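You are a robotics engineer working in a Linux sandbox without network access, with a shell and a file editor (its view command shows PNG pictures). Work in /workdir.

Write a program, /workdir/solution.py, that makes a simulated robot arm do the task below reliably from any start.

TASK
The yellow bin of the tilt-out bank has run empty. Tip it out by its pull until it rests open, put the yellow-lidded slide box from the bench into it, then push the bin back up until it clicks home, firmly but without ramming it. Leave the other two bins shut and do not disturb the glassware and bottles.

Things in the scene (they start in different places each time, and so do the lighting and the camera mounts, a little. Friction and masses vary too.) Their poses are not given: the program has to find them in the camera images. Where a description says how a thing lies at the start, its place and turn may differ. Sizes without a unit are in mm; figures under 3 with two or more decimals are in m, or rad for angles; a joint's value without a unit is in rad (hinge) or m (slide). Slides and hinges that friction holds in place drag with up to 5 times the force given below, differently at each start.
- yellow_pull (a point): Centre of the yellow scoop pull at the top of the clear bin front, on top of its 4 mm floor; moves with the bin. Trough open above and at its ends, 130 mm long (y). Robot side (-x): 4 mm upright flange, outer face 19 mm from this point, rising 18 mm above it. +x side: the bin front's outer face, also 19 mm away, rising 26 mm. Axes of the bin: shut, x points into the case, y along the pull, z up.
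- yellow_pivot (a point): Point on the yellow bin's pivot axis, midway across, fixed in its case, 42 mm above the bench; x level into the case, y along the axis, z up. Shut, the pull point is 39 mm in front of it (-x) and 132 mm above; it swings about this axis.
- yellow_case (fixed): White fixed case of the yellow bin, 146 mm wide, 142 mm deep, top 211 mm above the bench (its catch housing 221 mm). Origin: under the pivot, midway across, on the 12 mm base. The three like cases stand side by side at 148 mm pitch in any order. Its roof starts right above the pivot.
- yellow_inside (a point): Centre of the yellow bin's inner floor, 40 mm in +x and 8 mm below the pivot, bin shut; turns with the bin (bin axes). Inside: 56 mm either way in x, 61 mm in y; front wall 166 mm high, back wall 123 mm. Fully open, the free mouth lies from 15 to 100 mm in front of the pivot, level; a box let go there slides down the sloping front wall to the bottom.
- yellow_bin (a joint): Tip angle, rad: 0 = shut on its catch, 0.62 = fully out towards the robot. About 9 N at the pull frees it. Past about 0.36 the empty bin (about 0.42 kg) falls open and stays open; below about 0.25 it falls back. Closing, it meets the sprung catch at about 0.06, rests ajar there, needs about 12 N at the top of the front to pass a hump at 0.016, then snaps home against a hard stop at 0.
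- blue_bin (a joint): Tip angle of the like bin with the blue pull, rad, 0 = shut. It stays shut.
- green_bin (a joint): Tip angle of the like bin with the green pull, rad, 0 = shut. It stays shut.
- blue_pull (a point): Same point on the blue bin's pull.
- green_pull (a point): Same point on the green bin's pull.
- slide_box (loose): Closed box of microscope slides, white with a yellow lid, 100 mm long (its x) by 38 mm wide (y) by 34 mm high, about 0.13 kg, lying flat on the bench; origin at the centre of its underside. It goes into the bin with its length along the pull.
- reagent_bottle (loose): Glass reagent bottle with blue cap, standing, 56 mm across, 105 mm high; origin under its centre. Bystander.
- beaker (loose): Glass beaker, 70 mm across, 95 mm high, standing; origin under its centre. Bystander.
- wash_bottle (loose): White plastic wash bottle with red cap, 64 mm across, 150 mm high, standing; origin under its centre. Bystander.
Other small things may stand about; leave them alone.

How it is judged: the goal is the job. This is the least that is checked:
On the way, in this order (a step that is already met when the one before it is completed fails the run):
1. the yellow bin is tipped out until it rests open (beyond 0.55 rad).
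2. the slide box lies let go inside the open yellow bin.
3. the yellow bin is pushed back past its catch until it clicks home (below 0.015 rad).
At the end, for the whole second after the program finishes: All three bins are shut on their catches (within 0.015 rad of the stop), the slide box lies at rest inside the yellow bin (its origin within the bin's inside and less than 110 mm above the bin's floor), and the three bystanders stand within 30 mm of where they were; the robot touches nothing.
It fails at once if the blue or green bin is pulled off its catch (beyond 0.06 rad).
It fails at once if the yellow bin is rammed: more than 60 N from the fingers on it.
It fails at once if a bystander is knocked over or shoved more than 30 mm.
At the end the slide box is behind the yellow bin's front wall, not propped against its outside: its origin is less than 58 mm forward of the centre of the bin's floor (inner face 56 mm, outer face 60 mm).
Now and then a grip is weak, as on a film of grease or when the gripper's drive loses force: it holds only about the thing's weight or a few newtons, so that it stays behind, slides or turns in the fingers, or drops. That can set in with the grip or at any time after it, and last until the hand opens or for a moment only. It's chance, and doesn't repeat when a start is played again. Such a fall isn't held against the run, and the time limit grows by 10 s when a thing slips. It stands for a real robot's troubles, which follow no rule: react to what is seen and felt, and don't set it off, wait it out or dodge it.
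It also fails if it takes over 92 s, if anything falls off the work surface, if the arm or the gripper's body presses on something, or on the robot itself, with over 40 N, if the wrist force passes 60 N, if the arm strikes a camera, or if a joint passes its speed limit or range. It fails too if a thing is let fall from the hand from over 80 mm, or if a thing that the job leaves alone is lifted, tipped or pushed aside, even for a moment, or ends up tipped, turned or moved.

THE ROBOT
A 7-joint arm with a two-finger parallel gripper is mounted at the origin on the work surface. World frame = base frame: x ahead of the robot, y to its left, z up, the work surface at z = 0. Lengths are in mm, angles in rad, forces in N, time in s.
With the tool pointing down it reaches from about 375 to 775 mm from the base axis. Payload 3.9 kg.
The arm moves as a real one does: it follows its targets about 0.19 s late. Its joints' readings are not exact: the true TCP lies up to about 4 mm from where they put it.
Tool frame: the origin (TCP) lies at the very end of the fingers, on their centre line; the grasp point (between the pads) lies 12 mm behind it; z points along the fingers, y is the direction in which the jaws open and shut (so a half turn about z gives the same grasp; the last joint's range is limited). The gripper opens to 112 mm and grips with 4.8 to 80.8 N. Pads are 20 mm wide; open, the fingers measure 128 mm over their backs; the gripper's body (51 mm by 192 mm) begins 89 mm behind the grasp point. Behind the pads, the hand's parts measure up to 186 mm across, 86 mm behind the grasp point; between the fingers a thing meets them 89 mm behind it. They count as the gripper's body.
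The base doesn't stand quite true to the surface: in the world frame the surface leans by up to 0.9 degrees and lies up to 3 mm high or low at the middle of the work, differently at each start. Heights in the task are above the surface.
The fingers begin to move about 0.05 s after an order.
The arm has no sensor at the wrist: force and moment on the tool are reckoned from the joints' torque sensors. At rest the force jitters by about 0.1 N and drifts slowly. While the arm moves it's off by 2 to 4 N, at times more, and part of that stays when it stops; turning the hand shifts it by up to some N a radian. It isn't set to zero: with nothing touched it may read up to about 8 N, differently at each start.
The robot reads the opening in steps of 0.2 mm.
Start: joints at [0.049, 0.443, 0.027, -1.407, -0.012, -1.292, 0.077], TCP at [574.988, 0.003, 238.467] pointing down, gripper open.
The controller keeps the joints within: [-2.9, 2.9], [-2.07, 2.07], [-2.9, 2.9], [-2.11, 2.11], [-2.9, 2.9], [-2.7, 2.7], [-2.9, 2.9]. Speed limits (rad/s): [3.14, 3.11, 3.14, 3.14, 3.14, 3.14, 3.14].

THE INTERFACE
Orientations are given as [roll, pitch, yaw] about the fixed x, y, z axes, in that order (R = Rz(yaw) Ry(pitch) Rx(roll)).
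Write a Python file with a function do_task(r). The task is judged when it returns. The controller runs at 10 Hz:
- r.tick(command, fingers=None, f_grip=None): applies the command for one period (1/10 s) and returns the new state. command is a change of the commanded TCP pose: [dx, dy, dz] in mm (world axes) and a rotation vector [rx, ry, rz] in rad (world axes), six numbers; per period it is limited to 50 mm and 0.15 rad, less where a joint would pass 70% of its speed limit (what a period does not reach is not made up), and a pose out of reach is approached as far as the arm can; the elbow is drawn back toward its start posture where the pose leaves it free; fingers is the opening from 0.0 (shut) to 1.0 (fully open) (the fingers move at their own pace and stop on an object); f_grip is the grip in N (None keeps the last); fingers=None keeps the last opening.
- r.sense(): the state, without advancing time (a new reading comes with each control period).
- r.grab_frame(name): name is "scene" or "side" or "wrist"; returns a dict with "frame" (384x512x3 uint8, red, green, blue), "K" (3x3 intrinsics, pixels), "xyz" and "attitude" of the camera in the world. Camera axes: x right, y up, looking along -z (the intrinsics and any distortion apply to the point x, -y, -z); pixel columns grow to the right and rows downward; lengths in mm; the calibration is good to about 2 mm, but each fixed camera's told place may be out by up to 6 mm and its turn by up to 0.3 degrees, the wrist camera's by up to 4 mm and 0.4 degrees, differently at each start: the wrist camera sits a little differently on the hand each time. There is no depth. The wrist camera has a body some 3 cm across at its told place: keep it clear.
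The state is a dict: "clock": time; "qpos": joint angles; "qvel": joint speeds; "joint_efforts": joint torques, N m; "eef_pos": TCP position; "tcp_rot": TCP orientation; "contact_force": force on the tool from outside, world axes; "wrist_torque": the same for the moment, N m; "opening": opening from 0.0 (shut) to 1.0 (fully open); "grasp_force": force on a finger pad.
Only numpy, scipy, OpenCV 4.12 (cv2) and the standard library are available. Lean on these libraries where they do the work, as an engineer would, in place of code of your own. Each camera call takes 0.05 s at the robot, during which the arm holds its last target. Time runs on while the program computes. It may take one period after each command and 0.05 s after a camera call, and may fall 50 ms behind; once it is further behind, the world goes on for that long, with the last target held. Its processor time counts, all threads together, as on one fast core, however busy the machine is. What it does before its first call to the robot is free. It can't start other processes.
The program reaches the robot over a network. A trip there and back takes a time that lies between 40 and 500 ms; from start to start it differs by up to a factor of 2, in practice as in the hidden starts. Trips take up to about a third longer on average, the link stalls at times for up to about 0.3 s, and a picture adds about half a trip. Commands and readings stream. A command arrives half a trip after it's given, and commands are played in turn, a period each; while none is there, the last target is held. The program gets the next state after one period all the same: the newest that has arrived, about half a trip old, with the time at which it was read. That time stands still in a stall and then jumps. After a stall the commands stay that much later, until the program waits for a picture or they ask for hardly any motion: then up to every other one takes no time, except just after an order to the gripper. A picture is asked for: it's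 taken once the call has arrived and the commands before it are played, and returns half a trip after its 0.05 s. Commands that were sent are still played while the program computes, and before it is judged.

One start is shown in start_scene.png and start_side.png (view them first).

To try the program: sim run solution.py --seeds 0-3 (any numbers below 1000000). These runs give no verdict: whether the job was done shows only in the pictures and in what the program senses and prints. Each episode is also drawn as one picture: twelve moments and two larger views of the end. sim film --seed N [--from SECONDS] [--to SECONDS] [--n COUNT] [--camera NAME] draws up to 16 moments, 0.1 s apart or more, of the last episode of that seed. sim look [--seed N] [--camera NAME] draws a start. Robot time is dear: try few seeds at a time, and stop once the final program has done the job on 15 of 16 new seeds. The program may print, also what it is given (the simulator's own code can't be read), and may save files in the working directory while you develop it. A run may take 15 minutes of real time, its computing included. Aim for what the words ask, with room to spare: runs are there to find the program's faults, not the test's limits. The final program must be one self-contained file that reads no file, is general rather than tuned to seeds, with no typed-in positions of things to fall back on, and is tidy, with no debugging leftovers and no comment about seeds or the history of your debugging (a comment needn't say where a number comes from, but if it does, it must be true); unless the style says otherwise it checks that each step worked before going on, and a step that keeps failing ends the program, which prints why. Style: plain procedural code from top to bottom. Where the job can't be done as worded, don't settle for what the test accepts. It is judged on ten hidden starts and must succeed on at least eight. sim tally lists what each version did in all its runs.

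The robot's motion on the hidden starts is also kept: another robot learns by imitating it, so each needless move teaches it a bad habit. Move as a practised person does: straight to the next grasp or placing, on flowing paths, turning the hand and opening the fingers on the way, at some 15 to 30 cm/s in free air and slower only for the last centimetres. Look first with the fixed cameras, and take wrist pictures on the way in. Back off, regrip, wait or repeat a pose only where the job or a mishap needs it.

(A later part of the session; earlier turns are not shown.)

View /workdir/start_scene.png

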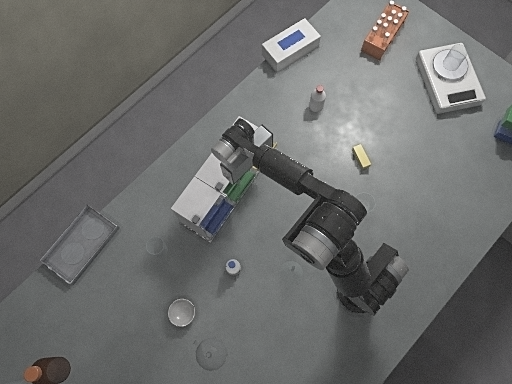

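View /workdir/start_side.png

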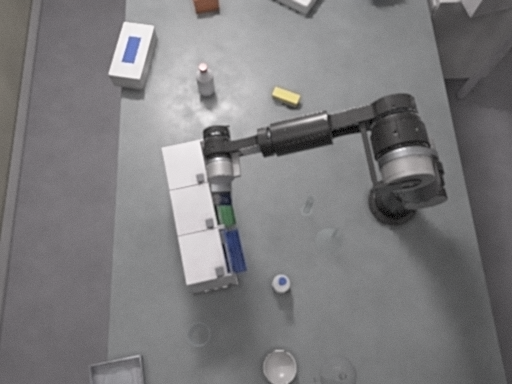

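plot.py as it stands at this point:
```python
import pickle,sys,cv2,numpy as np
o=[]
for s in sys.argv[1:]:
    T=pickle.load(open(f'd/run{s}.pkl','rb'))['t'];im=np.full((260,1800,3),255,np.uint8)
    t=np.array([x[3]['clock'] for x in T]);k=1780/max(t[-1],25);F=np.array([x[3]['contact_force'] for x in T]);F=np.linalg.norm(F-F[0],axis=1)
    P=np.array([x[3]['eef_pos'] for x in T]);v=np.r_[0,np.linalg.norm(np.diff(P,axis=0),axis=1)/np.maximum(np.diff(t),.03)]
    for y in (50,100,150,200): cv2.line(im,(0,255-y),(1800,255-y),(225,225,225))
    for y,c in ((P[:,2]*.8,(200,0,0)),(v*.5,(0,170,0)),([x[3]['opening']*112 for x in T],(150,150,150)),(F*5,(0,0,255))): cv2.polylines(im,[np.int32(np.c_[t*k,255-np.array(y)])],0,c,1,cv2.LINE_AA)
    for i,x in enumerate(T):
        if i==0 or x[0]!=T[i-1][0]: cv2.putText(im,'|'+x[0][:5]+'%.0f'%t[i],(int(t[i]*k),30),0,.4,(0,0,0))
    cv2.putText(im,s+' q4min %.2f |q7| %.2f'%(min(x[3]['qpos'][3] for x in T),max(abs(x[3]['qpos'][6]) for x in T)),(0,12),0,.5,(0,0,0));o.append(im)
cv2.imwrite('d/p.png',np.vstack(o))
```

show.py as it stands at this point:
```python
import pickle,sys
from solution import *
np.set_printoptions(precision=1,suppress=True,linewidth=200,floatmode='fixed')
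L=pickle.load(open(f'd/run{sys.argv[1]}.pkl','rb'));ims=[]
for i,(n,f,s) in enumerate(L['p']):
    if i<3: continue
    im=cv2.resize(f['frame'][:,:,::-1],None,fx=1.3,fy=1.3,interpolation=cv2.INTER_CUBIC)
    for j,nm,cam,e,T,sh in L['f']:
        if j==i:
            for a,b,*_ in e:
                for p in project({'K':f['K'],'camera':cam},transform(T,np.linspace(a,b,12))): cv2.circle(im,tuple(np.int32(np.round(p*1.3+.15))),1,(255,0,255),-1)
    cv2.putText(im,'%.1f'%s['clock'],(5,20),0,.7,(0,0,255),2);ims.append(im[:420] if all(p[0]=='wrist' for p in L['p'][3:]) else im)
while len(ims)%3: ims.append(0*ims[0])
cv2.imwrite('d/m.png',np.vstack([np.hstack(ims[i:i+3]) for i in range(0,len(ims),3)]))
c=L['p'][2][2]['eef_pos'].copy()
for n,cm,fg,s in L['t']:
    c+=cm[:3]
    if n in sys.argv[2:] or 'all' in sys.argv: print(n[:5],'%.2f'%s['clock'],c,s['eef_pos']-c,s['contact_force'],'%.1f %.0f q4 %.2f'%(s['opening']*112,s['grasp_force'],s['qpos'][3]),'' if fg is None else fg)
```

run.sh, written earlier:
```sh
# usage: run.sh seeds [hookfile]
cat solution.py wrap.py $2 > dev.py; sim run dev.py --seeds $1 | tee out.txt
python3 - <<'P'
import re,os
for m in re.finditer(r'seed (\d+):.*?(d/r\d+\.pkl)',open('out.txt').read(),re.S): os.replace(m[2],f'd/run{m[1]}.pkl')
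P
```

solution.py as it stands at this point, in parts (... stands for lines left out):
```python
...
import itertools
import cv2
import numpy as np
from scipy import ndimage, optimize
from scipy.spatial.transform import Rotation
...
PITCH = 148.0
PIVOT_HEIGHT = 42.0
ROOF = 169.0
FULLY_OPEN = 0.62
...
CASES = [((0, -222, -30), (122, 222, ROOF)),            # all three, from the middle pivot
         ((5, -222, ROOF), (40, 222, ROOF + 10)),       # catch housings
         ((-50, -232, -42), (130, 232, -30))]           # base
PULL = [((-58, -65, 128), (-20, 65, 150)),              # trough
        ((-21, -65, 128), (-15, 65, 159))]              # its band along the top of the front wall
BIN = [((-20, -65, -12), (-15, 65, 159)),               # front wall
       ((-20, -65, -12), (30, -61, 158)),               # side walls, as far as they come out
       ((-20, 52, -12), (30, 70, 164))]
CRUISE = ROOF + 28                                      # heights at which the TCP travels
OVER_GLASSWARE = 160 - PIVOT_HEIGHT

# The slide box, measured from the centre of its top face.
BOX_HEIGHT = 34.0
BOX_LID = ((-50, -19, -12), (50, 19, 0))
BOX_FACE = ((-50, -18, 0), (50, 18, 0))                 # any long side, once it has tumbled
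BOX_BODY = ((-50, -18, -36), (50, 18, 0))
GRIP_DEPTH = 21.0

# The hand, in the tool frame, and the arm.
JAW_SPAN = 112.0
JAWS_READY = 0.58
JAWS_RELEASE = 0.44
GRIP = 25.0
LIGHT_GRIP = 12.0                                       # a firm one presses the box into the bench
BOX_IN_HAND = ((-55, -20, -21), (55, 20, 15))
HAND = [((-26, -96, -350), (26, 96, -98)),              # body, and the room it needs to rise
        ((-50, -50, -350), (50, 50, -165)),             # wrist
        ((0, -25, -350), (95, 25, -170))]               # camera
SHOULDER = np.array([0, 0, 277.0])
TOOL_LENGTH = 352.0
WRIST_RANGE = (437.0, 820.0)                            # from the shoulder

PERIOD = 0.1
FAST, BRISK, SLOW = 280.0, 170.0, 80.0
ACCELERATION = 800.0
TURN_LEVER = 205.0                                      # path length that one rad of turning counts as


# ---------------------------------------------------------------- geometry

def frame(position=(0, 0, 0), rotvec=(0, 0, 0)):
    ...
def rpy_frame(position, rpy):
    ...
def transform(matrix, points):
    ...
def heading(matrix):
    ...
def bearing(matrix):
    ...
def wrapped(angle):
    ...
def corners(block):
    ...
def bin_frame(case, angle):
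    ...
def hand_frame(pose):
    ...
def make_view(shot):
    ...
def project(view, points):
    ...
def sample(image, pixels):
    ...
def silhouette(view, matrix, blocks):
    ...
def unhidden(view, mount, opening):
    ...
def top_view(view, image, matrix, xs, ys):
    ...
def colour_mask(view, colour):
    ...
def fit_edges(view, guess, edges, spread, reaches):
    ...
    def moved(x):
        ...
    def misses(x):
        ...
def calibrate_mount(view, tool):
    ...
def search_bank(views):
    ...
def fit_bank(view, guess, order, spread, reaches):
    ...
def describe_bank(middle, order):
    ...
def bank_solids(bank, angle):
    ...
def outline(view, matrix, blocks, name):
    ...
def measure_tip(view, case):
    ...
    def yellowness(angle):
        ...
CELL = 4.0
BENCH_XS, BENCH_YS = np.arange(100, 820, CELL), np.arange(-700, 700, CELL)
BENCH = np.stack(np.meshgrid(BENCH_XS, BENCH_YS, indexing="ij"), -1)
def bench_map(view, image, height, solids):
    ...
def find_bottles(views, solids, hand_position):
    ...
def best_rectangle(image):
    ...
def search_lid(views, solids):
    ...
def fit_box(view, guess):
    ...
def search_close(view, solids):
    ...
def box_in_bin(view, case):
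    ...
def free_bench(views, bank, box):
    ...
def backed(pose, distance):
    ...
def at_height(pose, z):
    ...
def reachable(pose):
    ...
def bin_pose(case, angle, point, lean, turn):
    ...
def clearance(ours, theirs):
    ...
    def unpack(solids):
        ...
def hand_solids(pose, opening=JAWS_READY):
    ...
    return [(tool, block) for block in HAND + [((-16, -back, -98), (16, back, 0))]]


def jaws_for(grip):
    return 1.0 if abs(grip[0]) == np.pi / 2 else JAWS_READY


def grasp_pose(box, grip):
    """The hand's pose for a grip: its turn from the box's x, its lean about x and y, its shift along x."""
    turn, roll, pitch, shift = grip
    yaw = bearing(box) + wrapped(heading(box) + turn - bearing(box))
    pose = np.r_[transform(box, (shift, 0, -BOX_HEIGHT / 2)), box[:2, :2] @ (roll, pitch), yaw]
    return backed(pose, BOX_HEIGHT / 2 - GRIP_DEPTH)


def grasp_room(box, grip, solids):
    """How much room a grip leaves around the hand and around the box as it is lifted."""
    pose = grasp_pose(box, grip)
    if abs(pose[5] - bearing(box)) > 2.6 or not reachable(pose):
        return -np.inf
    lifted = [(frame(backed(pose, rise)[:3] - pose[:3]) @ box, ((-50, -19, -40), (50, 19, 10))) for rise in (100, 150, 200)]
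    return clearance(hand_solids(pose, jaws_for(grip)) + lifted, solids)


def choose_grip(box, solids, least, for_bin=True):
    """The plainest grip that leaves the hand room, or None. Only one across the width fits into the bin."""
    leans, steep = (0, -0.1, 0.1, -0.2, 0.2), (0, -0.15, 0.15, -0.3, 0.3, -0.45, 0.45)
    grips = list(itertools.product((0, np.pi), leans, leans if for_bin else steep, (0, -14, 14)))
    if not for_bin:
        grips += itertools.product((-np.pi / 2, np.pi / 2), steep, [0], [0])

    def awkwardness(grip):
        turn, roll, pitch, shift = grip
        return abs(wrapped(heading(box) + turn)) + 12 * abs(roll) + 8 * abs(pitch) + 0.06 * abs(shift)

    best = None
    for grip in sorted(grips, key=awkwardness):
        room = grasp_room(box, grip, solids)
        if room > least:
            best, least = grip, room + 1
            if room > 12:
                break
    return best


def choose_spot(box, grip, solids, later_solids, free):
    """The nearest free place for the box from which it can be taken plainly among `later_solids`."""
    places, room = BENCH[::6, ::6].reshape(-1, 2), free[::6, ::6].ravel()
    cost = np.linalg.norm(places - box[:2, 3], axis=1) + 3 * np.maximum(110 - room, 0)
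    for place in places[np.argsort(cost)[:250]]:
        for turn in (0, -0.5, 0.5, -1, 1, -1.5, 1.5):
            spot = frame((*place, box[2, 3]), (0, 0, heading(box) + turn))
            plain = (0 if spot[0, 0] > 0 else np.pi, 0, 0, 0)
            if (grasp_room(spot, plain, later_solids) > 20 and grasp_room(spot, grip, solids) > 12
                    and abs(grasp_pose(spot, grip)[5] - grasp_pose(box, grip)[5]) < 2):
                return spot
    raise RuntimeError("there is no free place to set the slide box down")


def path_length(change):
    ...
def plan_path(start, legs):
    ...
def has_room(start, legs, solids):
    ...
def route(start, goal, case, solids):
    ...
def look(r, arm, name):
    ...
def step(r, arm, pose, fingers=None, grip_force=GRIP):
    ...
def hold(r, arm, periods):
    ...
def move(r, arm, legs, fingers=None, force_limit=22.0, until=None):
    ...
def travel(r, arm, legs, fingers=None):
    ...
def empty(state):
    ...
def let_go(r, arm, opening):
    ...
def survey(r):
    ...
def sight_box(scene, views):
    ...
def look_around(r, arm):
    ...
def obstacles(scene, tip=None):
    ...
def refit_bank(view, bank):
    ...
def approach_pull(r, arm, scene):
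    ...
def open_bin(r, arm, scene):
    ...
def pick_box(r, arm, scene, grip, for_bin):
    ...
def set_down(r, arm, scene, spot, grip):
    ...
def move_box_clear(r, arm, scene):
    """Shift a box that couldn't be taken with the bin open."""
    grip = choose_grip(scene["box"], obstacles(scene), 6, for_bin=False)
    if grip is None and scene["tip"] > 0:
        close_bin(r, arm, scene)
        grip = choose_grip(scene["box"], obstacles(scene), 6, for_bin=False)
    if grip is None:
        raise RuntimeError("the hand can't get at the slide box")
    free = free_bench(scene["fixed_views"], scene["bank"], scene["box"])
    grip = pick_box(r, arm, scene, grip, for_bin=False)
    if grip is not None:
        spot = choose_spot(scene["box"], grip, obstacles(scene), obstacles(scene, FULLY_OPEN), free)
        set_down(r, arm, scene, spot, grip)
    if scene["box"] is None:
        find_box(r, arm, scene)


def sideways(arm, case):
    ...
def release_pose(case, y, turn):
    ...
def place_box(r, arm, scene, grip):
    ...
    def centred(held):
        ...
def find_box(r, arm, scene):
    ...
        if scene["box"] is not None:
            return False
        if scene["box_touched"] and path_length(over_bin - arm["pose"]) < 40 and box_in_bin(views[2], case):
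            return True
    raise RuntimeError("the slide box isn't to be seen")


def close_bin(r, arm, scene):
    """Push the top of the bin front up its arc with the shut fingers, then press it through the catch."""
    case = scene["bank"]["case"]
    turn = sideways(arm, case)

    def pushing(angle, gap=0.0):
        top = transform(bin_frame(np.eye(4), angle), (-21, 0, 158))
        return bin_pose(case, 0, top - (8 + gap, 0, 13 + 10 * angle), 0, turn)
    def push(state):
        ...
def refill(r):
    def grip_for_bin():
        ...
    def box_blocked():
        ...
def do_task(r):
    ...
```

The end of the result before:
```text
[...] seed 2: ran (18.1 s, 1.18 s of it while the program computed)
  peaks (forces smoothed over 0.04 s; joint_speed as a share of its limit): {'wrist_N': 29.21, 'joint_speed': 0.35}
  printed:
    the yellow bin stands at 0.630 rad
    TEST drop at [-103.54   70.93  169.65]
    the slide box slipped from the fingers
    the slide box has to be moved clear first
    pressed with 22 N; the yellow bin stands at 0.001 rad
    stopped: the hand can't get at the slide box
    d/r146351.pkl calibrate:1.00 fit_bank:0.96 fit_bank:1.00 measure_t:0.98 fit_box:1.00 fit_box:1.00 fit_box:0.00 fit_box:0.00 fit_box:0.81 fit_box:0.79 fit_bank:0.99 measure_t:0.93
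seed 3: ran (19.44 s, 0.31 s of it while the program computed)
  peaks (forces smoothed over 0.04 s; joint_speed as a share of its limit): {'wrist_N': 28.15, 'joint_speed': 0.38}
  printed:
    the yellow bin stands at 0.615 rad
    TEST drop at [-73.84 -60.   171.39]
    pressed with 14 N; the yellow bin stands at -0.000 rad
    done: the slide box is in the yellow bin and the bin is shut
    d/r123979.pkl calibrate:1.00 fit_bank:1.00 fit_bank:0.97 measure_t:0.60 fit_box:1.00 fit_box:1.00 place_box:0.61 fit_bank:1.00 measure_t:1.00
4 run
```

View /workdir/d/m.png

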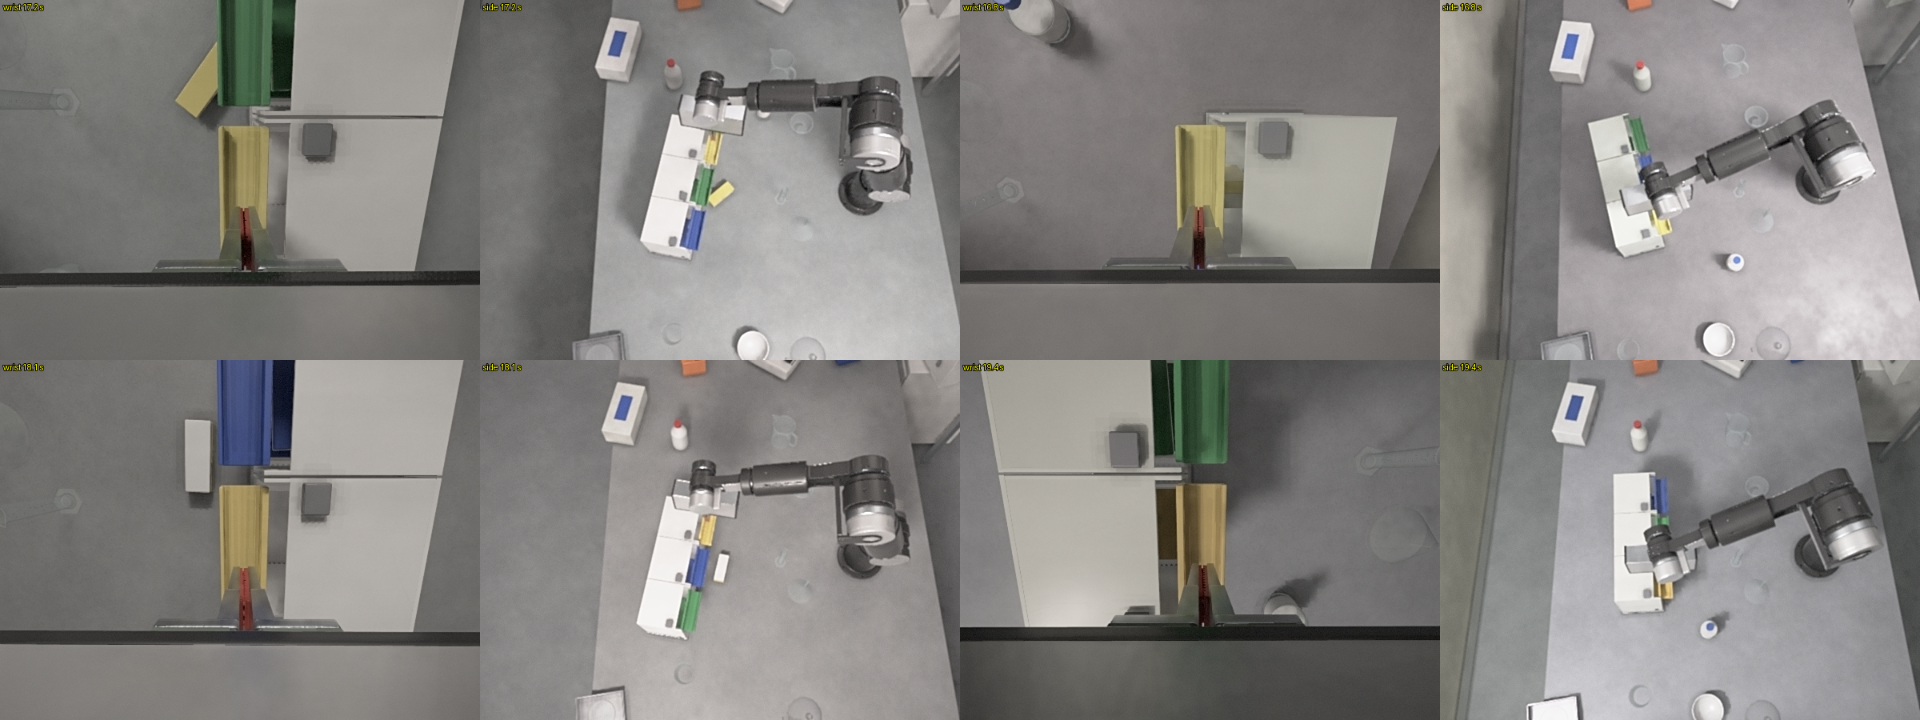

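```bash
cd /workdir; python3 - <<'E'
s=open('solution.py').read()
def rep(a,b):
    global s
    assert s.count(a)==1,a
    s=s.replace(a,b)
def fn(name,nxt,new):
    global s
    s=s[:s.index('def '+name+'(')]+new.strip('\n')+'\n\n\n'+s[s.index('def '+nxt+'('):]
fn('grasp_pose','choose_spot','''
def grasp_pose(box, grip):
    """The hand's pose for a grip: turn from the box's x, lean about its x and y, shift off centre, depth."""
    turn, roll, pitch, shift, depth = grip
    yaw = bearing(box) + wrapped(heading(box) + turn - bearing(box))
    centre = transform(box, (shift * np.cos(turn), shift * np.sin(turn), -BOX_HEIGHT / 2))
    return backed(np.r_[centre, box[:2, :2] @ (roll, pitch), yaw], BOX_HEIGHT / 2 - depth)


def grasp_room(box, grip, solids):
    """How much room a grip leaves around the hand and around the box as it is lifted."""
    pose = grasp_pose(box, grip)
    if abs(pose[5] - bearing(box)) > MOST_TURN or not reachable(pose):
        return -np.inf
    rises = (100, 150, 200) if grip[4] == GRIP_DEPTH else (45,)
    lifted = [(frame(backed(pose, rise)[:3] - pose[:3]) @ box, ((-50, -19, -40), (50, 19, 10))) for rise in rises]
    return clearance(hand_solids(pose, jaws_for(grip)) + lifted, solids)


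def choose_grip(box, solids, least, for_bin=True):
    """The plainest grip that leaves the hand room, or None.

    Only a fairly straight grip across the width fits into the bin; any will do to shift the box.
    """
    leans, steep = np.arange(-2, 3) * 0.1, np.arange(-6, 7) * 0.07
    if for_bin:
        grips = list(itertools.product((0, np.pi), leans, leans, (0, -14, 14), [GRIP_DEPTH]))
    else:
        grips = list(itertools.product((0, np.pi), leans, steep, (0, -18, 18, -36, 36), [SHIFT_DEPTH]))
        grips += itertools.product((-np.pi / 2, np.pi / 2), steep, [0], (0, -9, 9), [SHIFT_DEPTH])

    def awkwardness(grip):
        turn, roll, pitch, shift, _ = grip
        return abs(wrapped(heading(box) + turn)) + 12 * abs(roll) + 8 * abs(pitch) + 0.07 * abs(shift)

    best = None
    for grip in sorted(grips, key=awkwardness):
        room = grasp_room(box, grip, solids)
        if room > least:
            best, least = grip, room + 1
            if room > 12:
                break
    return best
''')
rep('np.pi, 0, 0, 0)','np.pi, 0, 0, 0, GRIP_DEPTH)')
rep('GRIP_DEPTH = 21.0\n','''GRIP_DEPTH = 21.0                                       # of the fingertips, to carry it
SHIFT_DEPTH = 16.0                                      # and to shift it on the bench
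''')
rep('PERIOD = 0.1\n','PERIOD = 0.1\n')
rep('# from the shoulder\n','# from the shoulder\nMOST_TURN = 2.7                                         # of the hand against the arm\n')
rep('(95, 25, -170))]               # camera','(93, 25, -173))]               # camera')
open('solution.py','w').write(s)
E
cat > t9.py <<'E'
from solution import *
import time
for px in (550,610):
  b=describe_bank(frame((px,0,42)),('yellow','blue','green'));so=bank_solids(b,0)
  for x in (-80,-90,-100,-115,-130):
    t=time.process_time();print(px,x,''.join('.' if (g:=choose_grip(frame((x+px,30,34),(0,0,a)),so,5,False)) is None else 'E' if jaws_for(g)==1 else 'W' for a in np.arange(0,3.14,.196)),'%.2f'%((time.process_time()-t)/17))
E
python3 t9.py; bash run.sh 0,2 hook2.py | grep -v drawn | cut -c1-200
```

```text
550 -80 ................. 0.23
550 -90 ................. 0.22
550 -100 ..............W.. 0.22
550 -115 ..............W.. 0.20
550 -130 ...W.......W.WW.. 0.17
610 -80 WWWW..EEEEE.WWWWW 0.25
610 -90 WWWWW.EEEEE.WWWWW 0.18
610 -100 WWWWWEEEEEE.WWWWW 0.16
610 -115 WWWWWEEEEEEWWWWWW 0.08
610 -130 WWWWWEEEEEWEWWWWW 0.09
seed 0: ran (17.57 s, 1.32 s of it while the program computed)
  peaks (forces smoothed over 0.04 s; joint_speed as a share of its limit): {'wrist_N': 27.37, 'joint_speed': 0.51}
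  printed:
    the yellow bin stands at 0.630 rad
    TEST drop at [-118.43   97.76  163.76]
    the slide box slipped from the fingers
    the slide box has to be moved clear first
    pressed with 21 N; the yellow bin stands at 0.001 rad
    stopped: the hand can't get at the slide box
    d/r132182.pkl calibrate:1.00 fit_bank:1.00 fit_bank:0.99 measure_t:1.00 fit_box:1.00 fit_box:1.00 fit_bank:0.98 measure_t:0.97
seed 2: ran (42.43 s, 1.73 s of it while the program computed)
  peaks (forces smoothed over 0.04 s; joint_speed as a share of its limit): {'wrist_N': 29.4, 'joint_speed': 0.5}
  printed:
    the yellow bin stands at 0.631 rad
    TEST drop at [-103.55   70.96  169.64]
    the slide box slipped from the fingers
    the slide box has to be moved clear first
    pressed with 23 N; the yellow bin stands at 0.000 rad
    the yellow bin stands at 0.634 rad
    pressed with 16 N; the yellow bin stands at 0.000 rad
    done: the slide box is in the yellow bin and the bin is shut
    d/r146351.pkl calibrate:1.00 fit_bank:0.96 fit_bank:1.00 measure_t:0.94 fit_box:1.00 fit_box:1.00 fit_box:0.00 fit_box:0.00 fit_box:0.76 fit_box:0.76 fit_bank:0.99 measure_t:0.93 fit_box:0.00 fit_
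2 run
```

```bash
cd /workdir; python3 - <<'E'
s=open('solution.py').read()
a='''        close_bin(r, arm, scene)
        grip = choose_grip(scene["box"], obstacles(scene), 6, for_bin=False)
'''
assert a in s
s=s.replace(a,'''        grip = choose_grip(scene["box"], obstacles(scene, 0.0), 6, for_bin=False)
        if grip is not None:
            close_bin(r, arm, scene)
''')
open('solution.py','w').write(s)
E
bash run.sh 300-307 | grep -v drawn | cut -c1-220;python3 plot.py $(seq 300 307); sim tally | tail -2
```

View /workdir/d/p.png

```text
seed 300: ran (20.08 s, 0.39 s of it while the program computed)
  peaks (forces smoothed over 0.04 s; joint_speed as a share of its limit): {'wrist_N': 26.83, 'joint_speed': 0.48}
  printed:
    the yellow bin stands at 0.626 rad
    pressed with 19 N; the yellow bin stands at 0.000 rad
    done: the slide box is in the yellow bin and the bin is shut
    d/r146542.pkl calibrate:1.00 fit_bank:0.97 fit_bank:1.00 measure_t:0.73 fit_box:0.54 fit_box:0.54 fit_box:1.00 fit_box:1.00 place_box:0.65 fit_bank:0.97 measure_t:0.87
seed 301: ran (31.65 s, 1.26 s of it while the program computed)
  peaks (forces smoothed over 0.04 s; joint_speed as a share of its limit): {'wrist_N': 28.49, 'joint_speed': 0.52}
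  printed:
    the slide box has to be moved clear first
    the slide box has to be moved clear first
    the yellow bin stands at 0.633 rad
    pressed with 23 N; the yellow bin stands at -0.001 rad
    done: the slide box is in the yellow bin and the bin is shut
    d/r181931.pkl calibrate:1.00 fit_bank:0.97 fit_box:0.90 fit_box:0.90 fit_box:0.90 fit_box:0.90 fit_bank:0.98 measure_t:1.00 fit_box:1.00 fit_box:1.00 place_box:1.00 fit_bank:0.86 measure_t:0.88
seed 302: ran (18.53 s, 0.29 s of it while the program computed)
  peaks (forces smoothed over 0.04 s; joint_speed as a share of its limit): {'wrist_N': 27.52, 'joint_speed': 0.37}
  printed:
    the yellow bin stands at 0.623 rad
    pressed with 20 N; the yellow bin stands at -0.001 rad
    done: the slide box is in the yellow bin and the bin is shut
    d/r109708.pkl calibrate:1.00 fit_bank:0.97 fit_bank:1.00 measure_t:0.58 fit_box:1.00 fit_box:1.00 place_box:0.61 fit_bank:0.99 measure_t:1.00
seed 303: ran (20.95 s, 0.37 s of it while the program computed)
  peaks (forces smoothed over 0.04 s; joint_speed as a share of its limit): {'wrist_N': 31.68, 'joint_speed': 0.33}
  printed:
    the yellow bin stands at 0.634 rad
    pressed with 24 N; the yellow bin stands at -0.000 rad
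    done: the slide box is in the yellow bin and the bin is shut
    d/r158450.pkl calibrate:1.00 fit_bank:0.97 fit_bank:1.00 measure_t:0.94 fit_box:1.00 fit_box:1.00 place_box:0.52 fit_bank:1.00 measure_t:1.00
seed 304: ran (19.68 s, 0.38 s of it while the program computed)
  peaks (forces smoothed over 0.04 s; joint_speed as a share of its limit): {'wrist_N': 28.47, 'joint_speed': 0.48}
  printed:
    the yellow bin stands at 0.628 rad
    pressed with 20 N; the yellow bin stands at 0.001 rad
    done: the slide box is in the yellow bin and the bin is shut
    d/r160000.pkl calibrate:1.00 fit_bank:0.98 fit_bank:0.99 measure_t:1.00 fit_box:1.00 fit_box:1.00 place_box:1.00 fit_bank:1.00 measure_t:1.00
seed 305: ran (20.95 s, 0.33 s of it while the program computed)
  peaks (forces smoothed over 0.04 s; joint_speed as a share of its limit): {'wrist_N': 27.26, 'joint_speed': 0.37}
  printed:
    the yellow bin stands at 0.624 rad
    pressed with 18 N; the yellow bin stands at -0.001 rad
    done: the slide box is in the yellow bin and the bin is shut
    d/r152292.pkl calibrate:0.98 fit_bank:0.96 fit_bank:0.96 measure_t:1.00 fit_box:1.00 fit_box:1.00 place_box:1.00 fit_bank:1.00 measure_t:1.00
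seed 306: ran (18.02 s, 0.32 s of it while the program computed)
  peaks (forces smoothed over 0.04 s; joint_speed as a share of its limit): {'wrist_N': 26.87, 'joint_speed': 0.39}
  printed:
    the yellow bin stands at 0.629 rad
    pressed with 22 N; the yellow bin stands at -0.001 rad
    done: the slide box is in the yellow bin and the bin is shut
    d/r142512.pkl calibrate:0.98 fit_bank:0.93 fit_bank:0.97 measure_t:0.98 fit_box:1.00 fit_box:1.00 place_box:0.96 fit_bank:0.79 measure_t:0.84
seed 307: ran (20.07 s, 0.3 s of it while the program computed)
  peaks (forces smoothed over 0.04 s; joint_speed as a share of its limit): {'wrist_N': 27.14, 'joint_speed': 0.44}
  printed:
    the yellow bin stands at 0.629 rad
    pressed with 22 N; the yellow bin stands at 0.000 rad
    done: the slide box is in the yellow bin and the bin is shut
    d/r162483.pkl calibrate:1.00 fit_bank:0.91 fit_bank:0.92 measure_t:0.92 fit_box:1.00 fit_box:1.00 place_box:1.00 fit_bank:1.00 measure_t:1.00
8 run
version 10, dev.py: 8 runs, on seeds 300-307; peak wrist force 32 N, highest fall 23 mm, largest shift of a thing to be left alone 0 mm
The program as it stands hasn't run.
```

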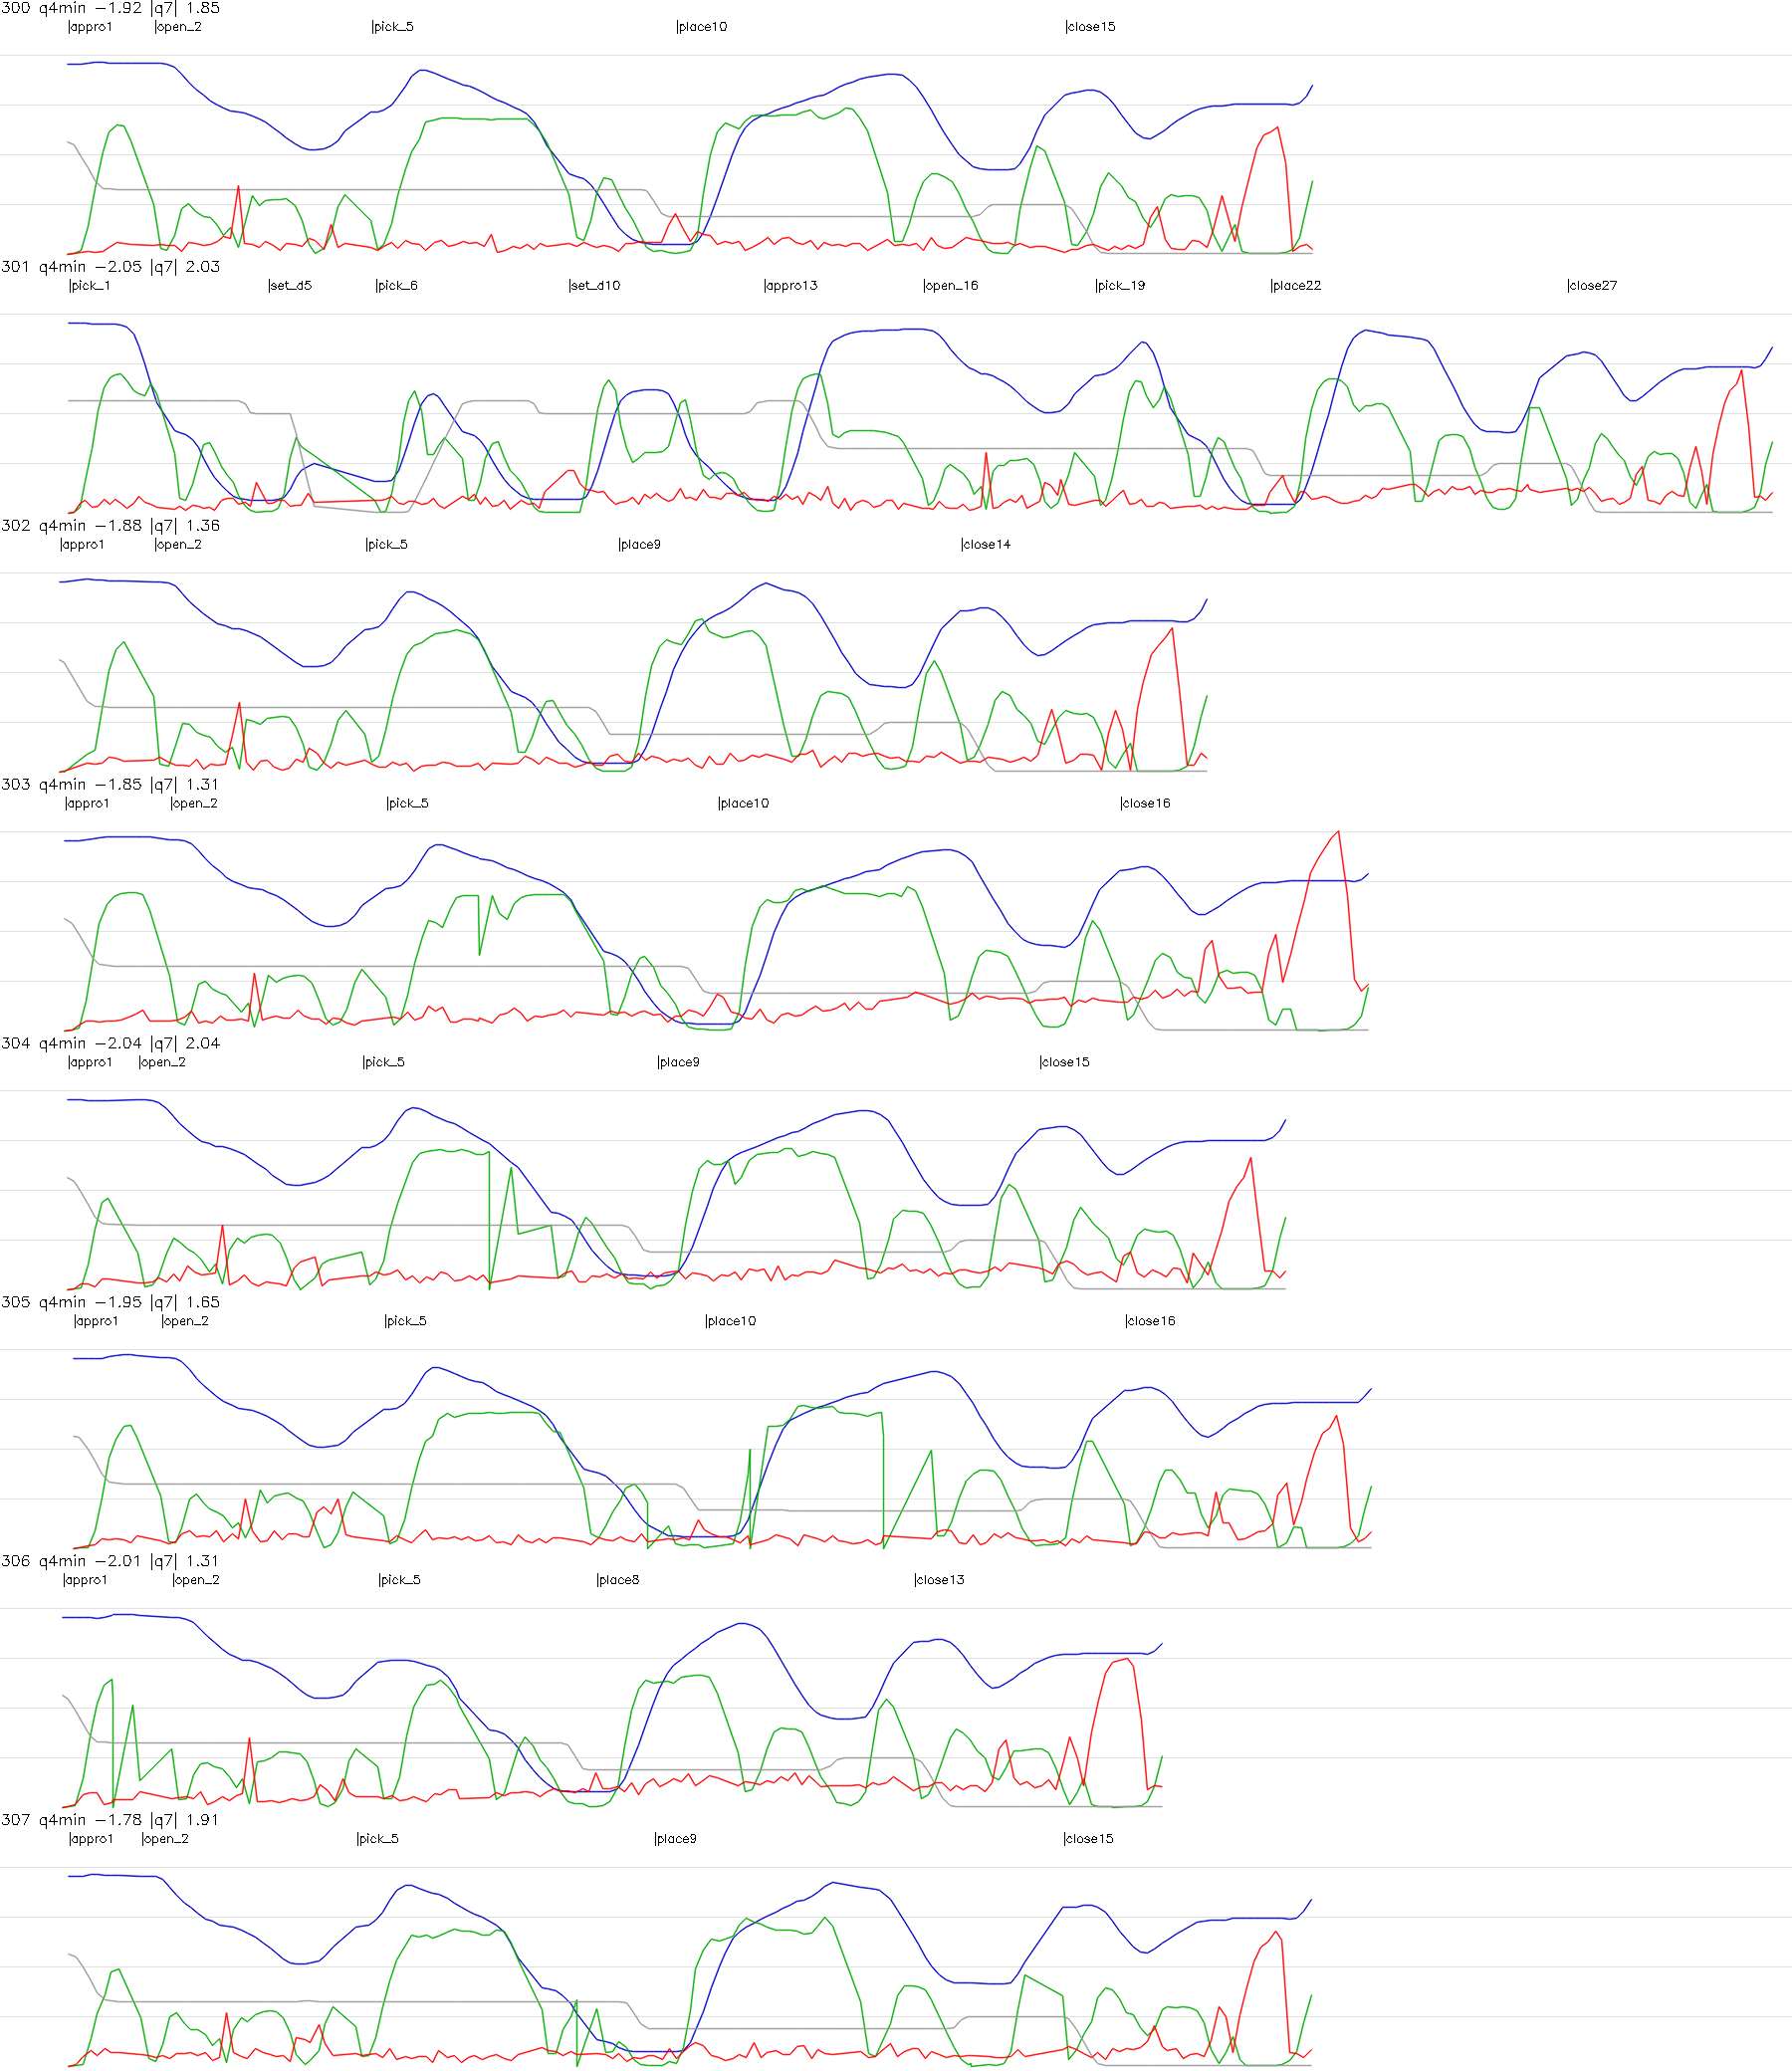

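```bash
cd /workdir; python3 show.py 301 all | sed -n '26,46p'; cp d/m.png d/a.png; for s in 300 302 303; do python3 show.py $s; cp d/m.png d/x$s.png; done; python3 -c "
import cv2,numpy as np
a=cv2.imread('d/a.png')[:998];b=np.hstack([cv2.resize(cv2.imread(f'd/x{s}.png')[590:820,210:443],(666,657)) for s in (300,302,303)])
cv2.imwrite('d/m.png',np.vstack([a,b]))"
```

View /workdir/d/m.png

```text
pick_ 3.86 [463.7 180.2  15.5] [-1.1  0.5 11.7] [ 2.2 -2.0  1.6] 112.0 0 q4 -2.05 
pick_ 3.96 [463.7 180.2  15.5] [-0.3  0.1  5.6] [ 1.8 -2.7  1.0] 112.0 0 q4 -2.05 
pick_ 4.05 [463.7 180.2  15.5] [-0.2 -0.3  2.4] [ 0.7 -2.7  1.9] 112.0 0 q4 -2.05 0.0
pick_ 4.17 [463.7 180.2  15.5] [-0.4 -0.6  0.9] [ 0.6 -3.5  2.2] 109.9 0 q4 -2.05 
pick_ 4.26 [463.7 180.2  15.5] [-0.7 -0.7  0.5] [ 0.5 -2.2  2.5] 100.4 0 q4 -2.05 
pick_ 4.36 [463.7 180.2  15.5] [-0.8 -0.8  0.5] [ 1.4 -1.3  7.6] 99.9 12 q4 -2.05 
set_d 4.53 [463.0 180.4  18.9] [-0.5 -1.1 -3.2] [ 0.9 -2.5  2.6] 99.9 4 q4 -2.05 
set_d 4.62 [460.9 180.9  28.9] [  1.9  -1.5 -13.3] [ 0.6 -3.2  1.6] 99.9 4 q4 -2.05 
set_d 4.73 [457.3 181.9  44.2] [  6.0  -1.9 -27.9] [ 1.7 -1.6  2.3] 99.9 4 q4 -2.05 
set_d 4.83 [447.2 184.5  58.6] [ 13.7  -5.1 -39.3] [ 0.3 -0.6 -0.1] 99.9 4 q4 -2.05 
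set_d 4.92 [434.9 187.5  59.6] [ 23.8  -7.6 -30.3] [ 0.4 -2.2  1.5] 99.9 4 q4 -2.04 
set_d 5.03 [422.7 190.4  59.6] [ 31.1  -8.6 -14.9] [-0.1 -1.1  0.7] 79.8 0 q4 -2.04 
set_d 5.12 [411.5 193.1  59.2] [35.4 -9.0 -6.1] [ 0.6 -2.7  2.1] 59.0 0 q4 -2.03 
set_d 5.23 [406.8 193.0  48.4] [27.3 -5.4  9.9] [ 2.6 -3.3  0.2] 29.8 0 q4 -2.02 0.0
set_d 5.33 [408.3 191.5  38.4] [15.4  0.1 22.9] [ 0.7 -0.9  3.3] 6.6 0 q4 -2.02 
pick_ 6.37 [407.8 192.1  42.0] [ 0.9 -0.4 -2.8] [ 0.8 -1.2  0.0] 0.5 0 q4 -2.02 
pick_ 6.47 [406.2 193.6  52.4] [  2.5  -2.0 -13.2] [ 0.7 -1.1 -0.1] 0.5 0 q4 -2.02 
pick_ 6.56 [403.5 196.2  69.8] [  5.0  -4.2 -30.6] [ 0.5 -0.9 -0.5] 0.5 0 q4 -2.02 
pick_ 6.65 [400.1 199.7  93.9] [  5.7  -9.2 -53.1] [ 0.3 -1.1 -1.2] 0.5 0 q4 -2.02 
pick_ 6.77 [398.1 202.7 120.1] [  3.8 -11.2 -67.4] [-0.1 -1.1  0.3] 0.5 0 q4 -2.02 
pick_ 6.87 [401.4 203.4 145.2] [ -1.2  -8.6 -74.5] [ 0.5 -1.3  0.7] 0.5 0 q4 -2.00 1.0
```

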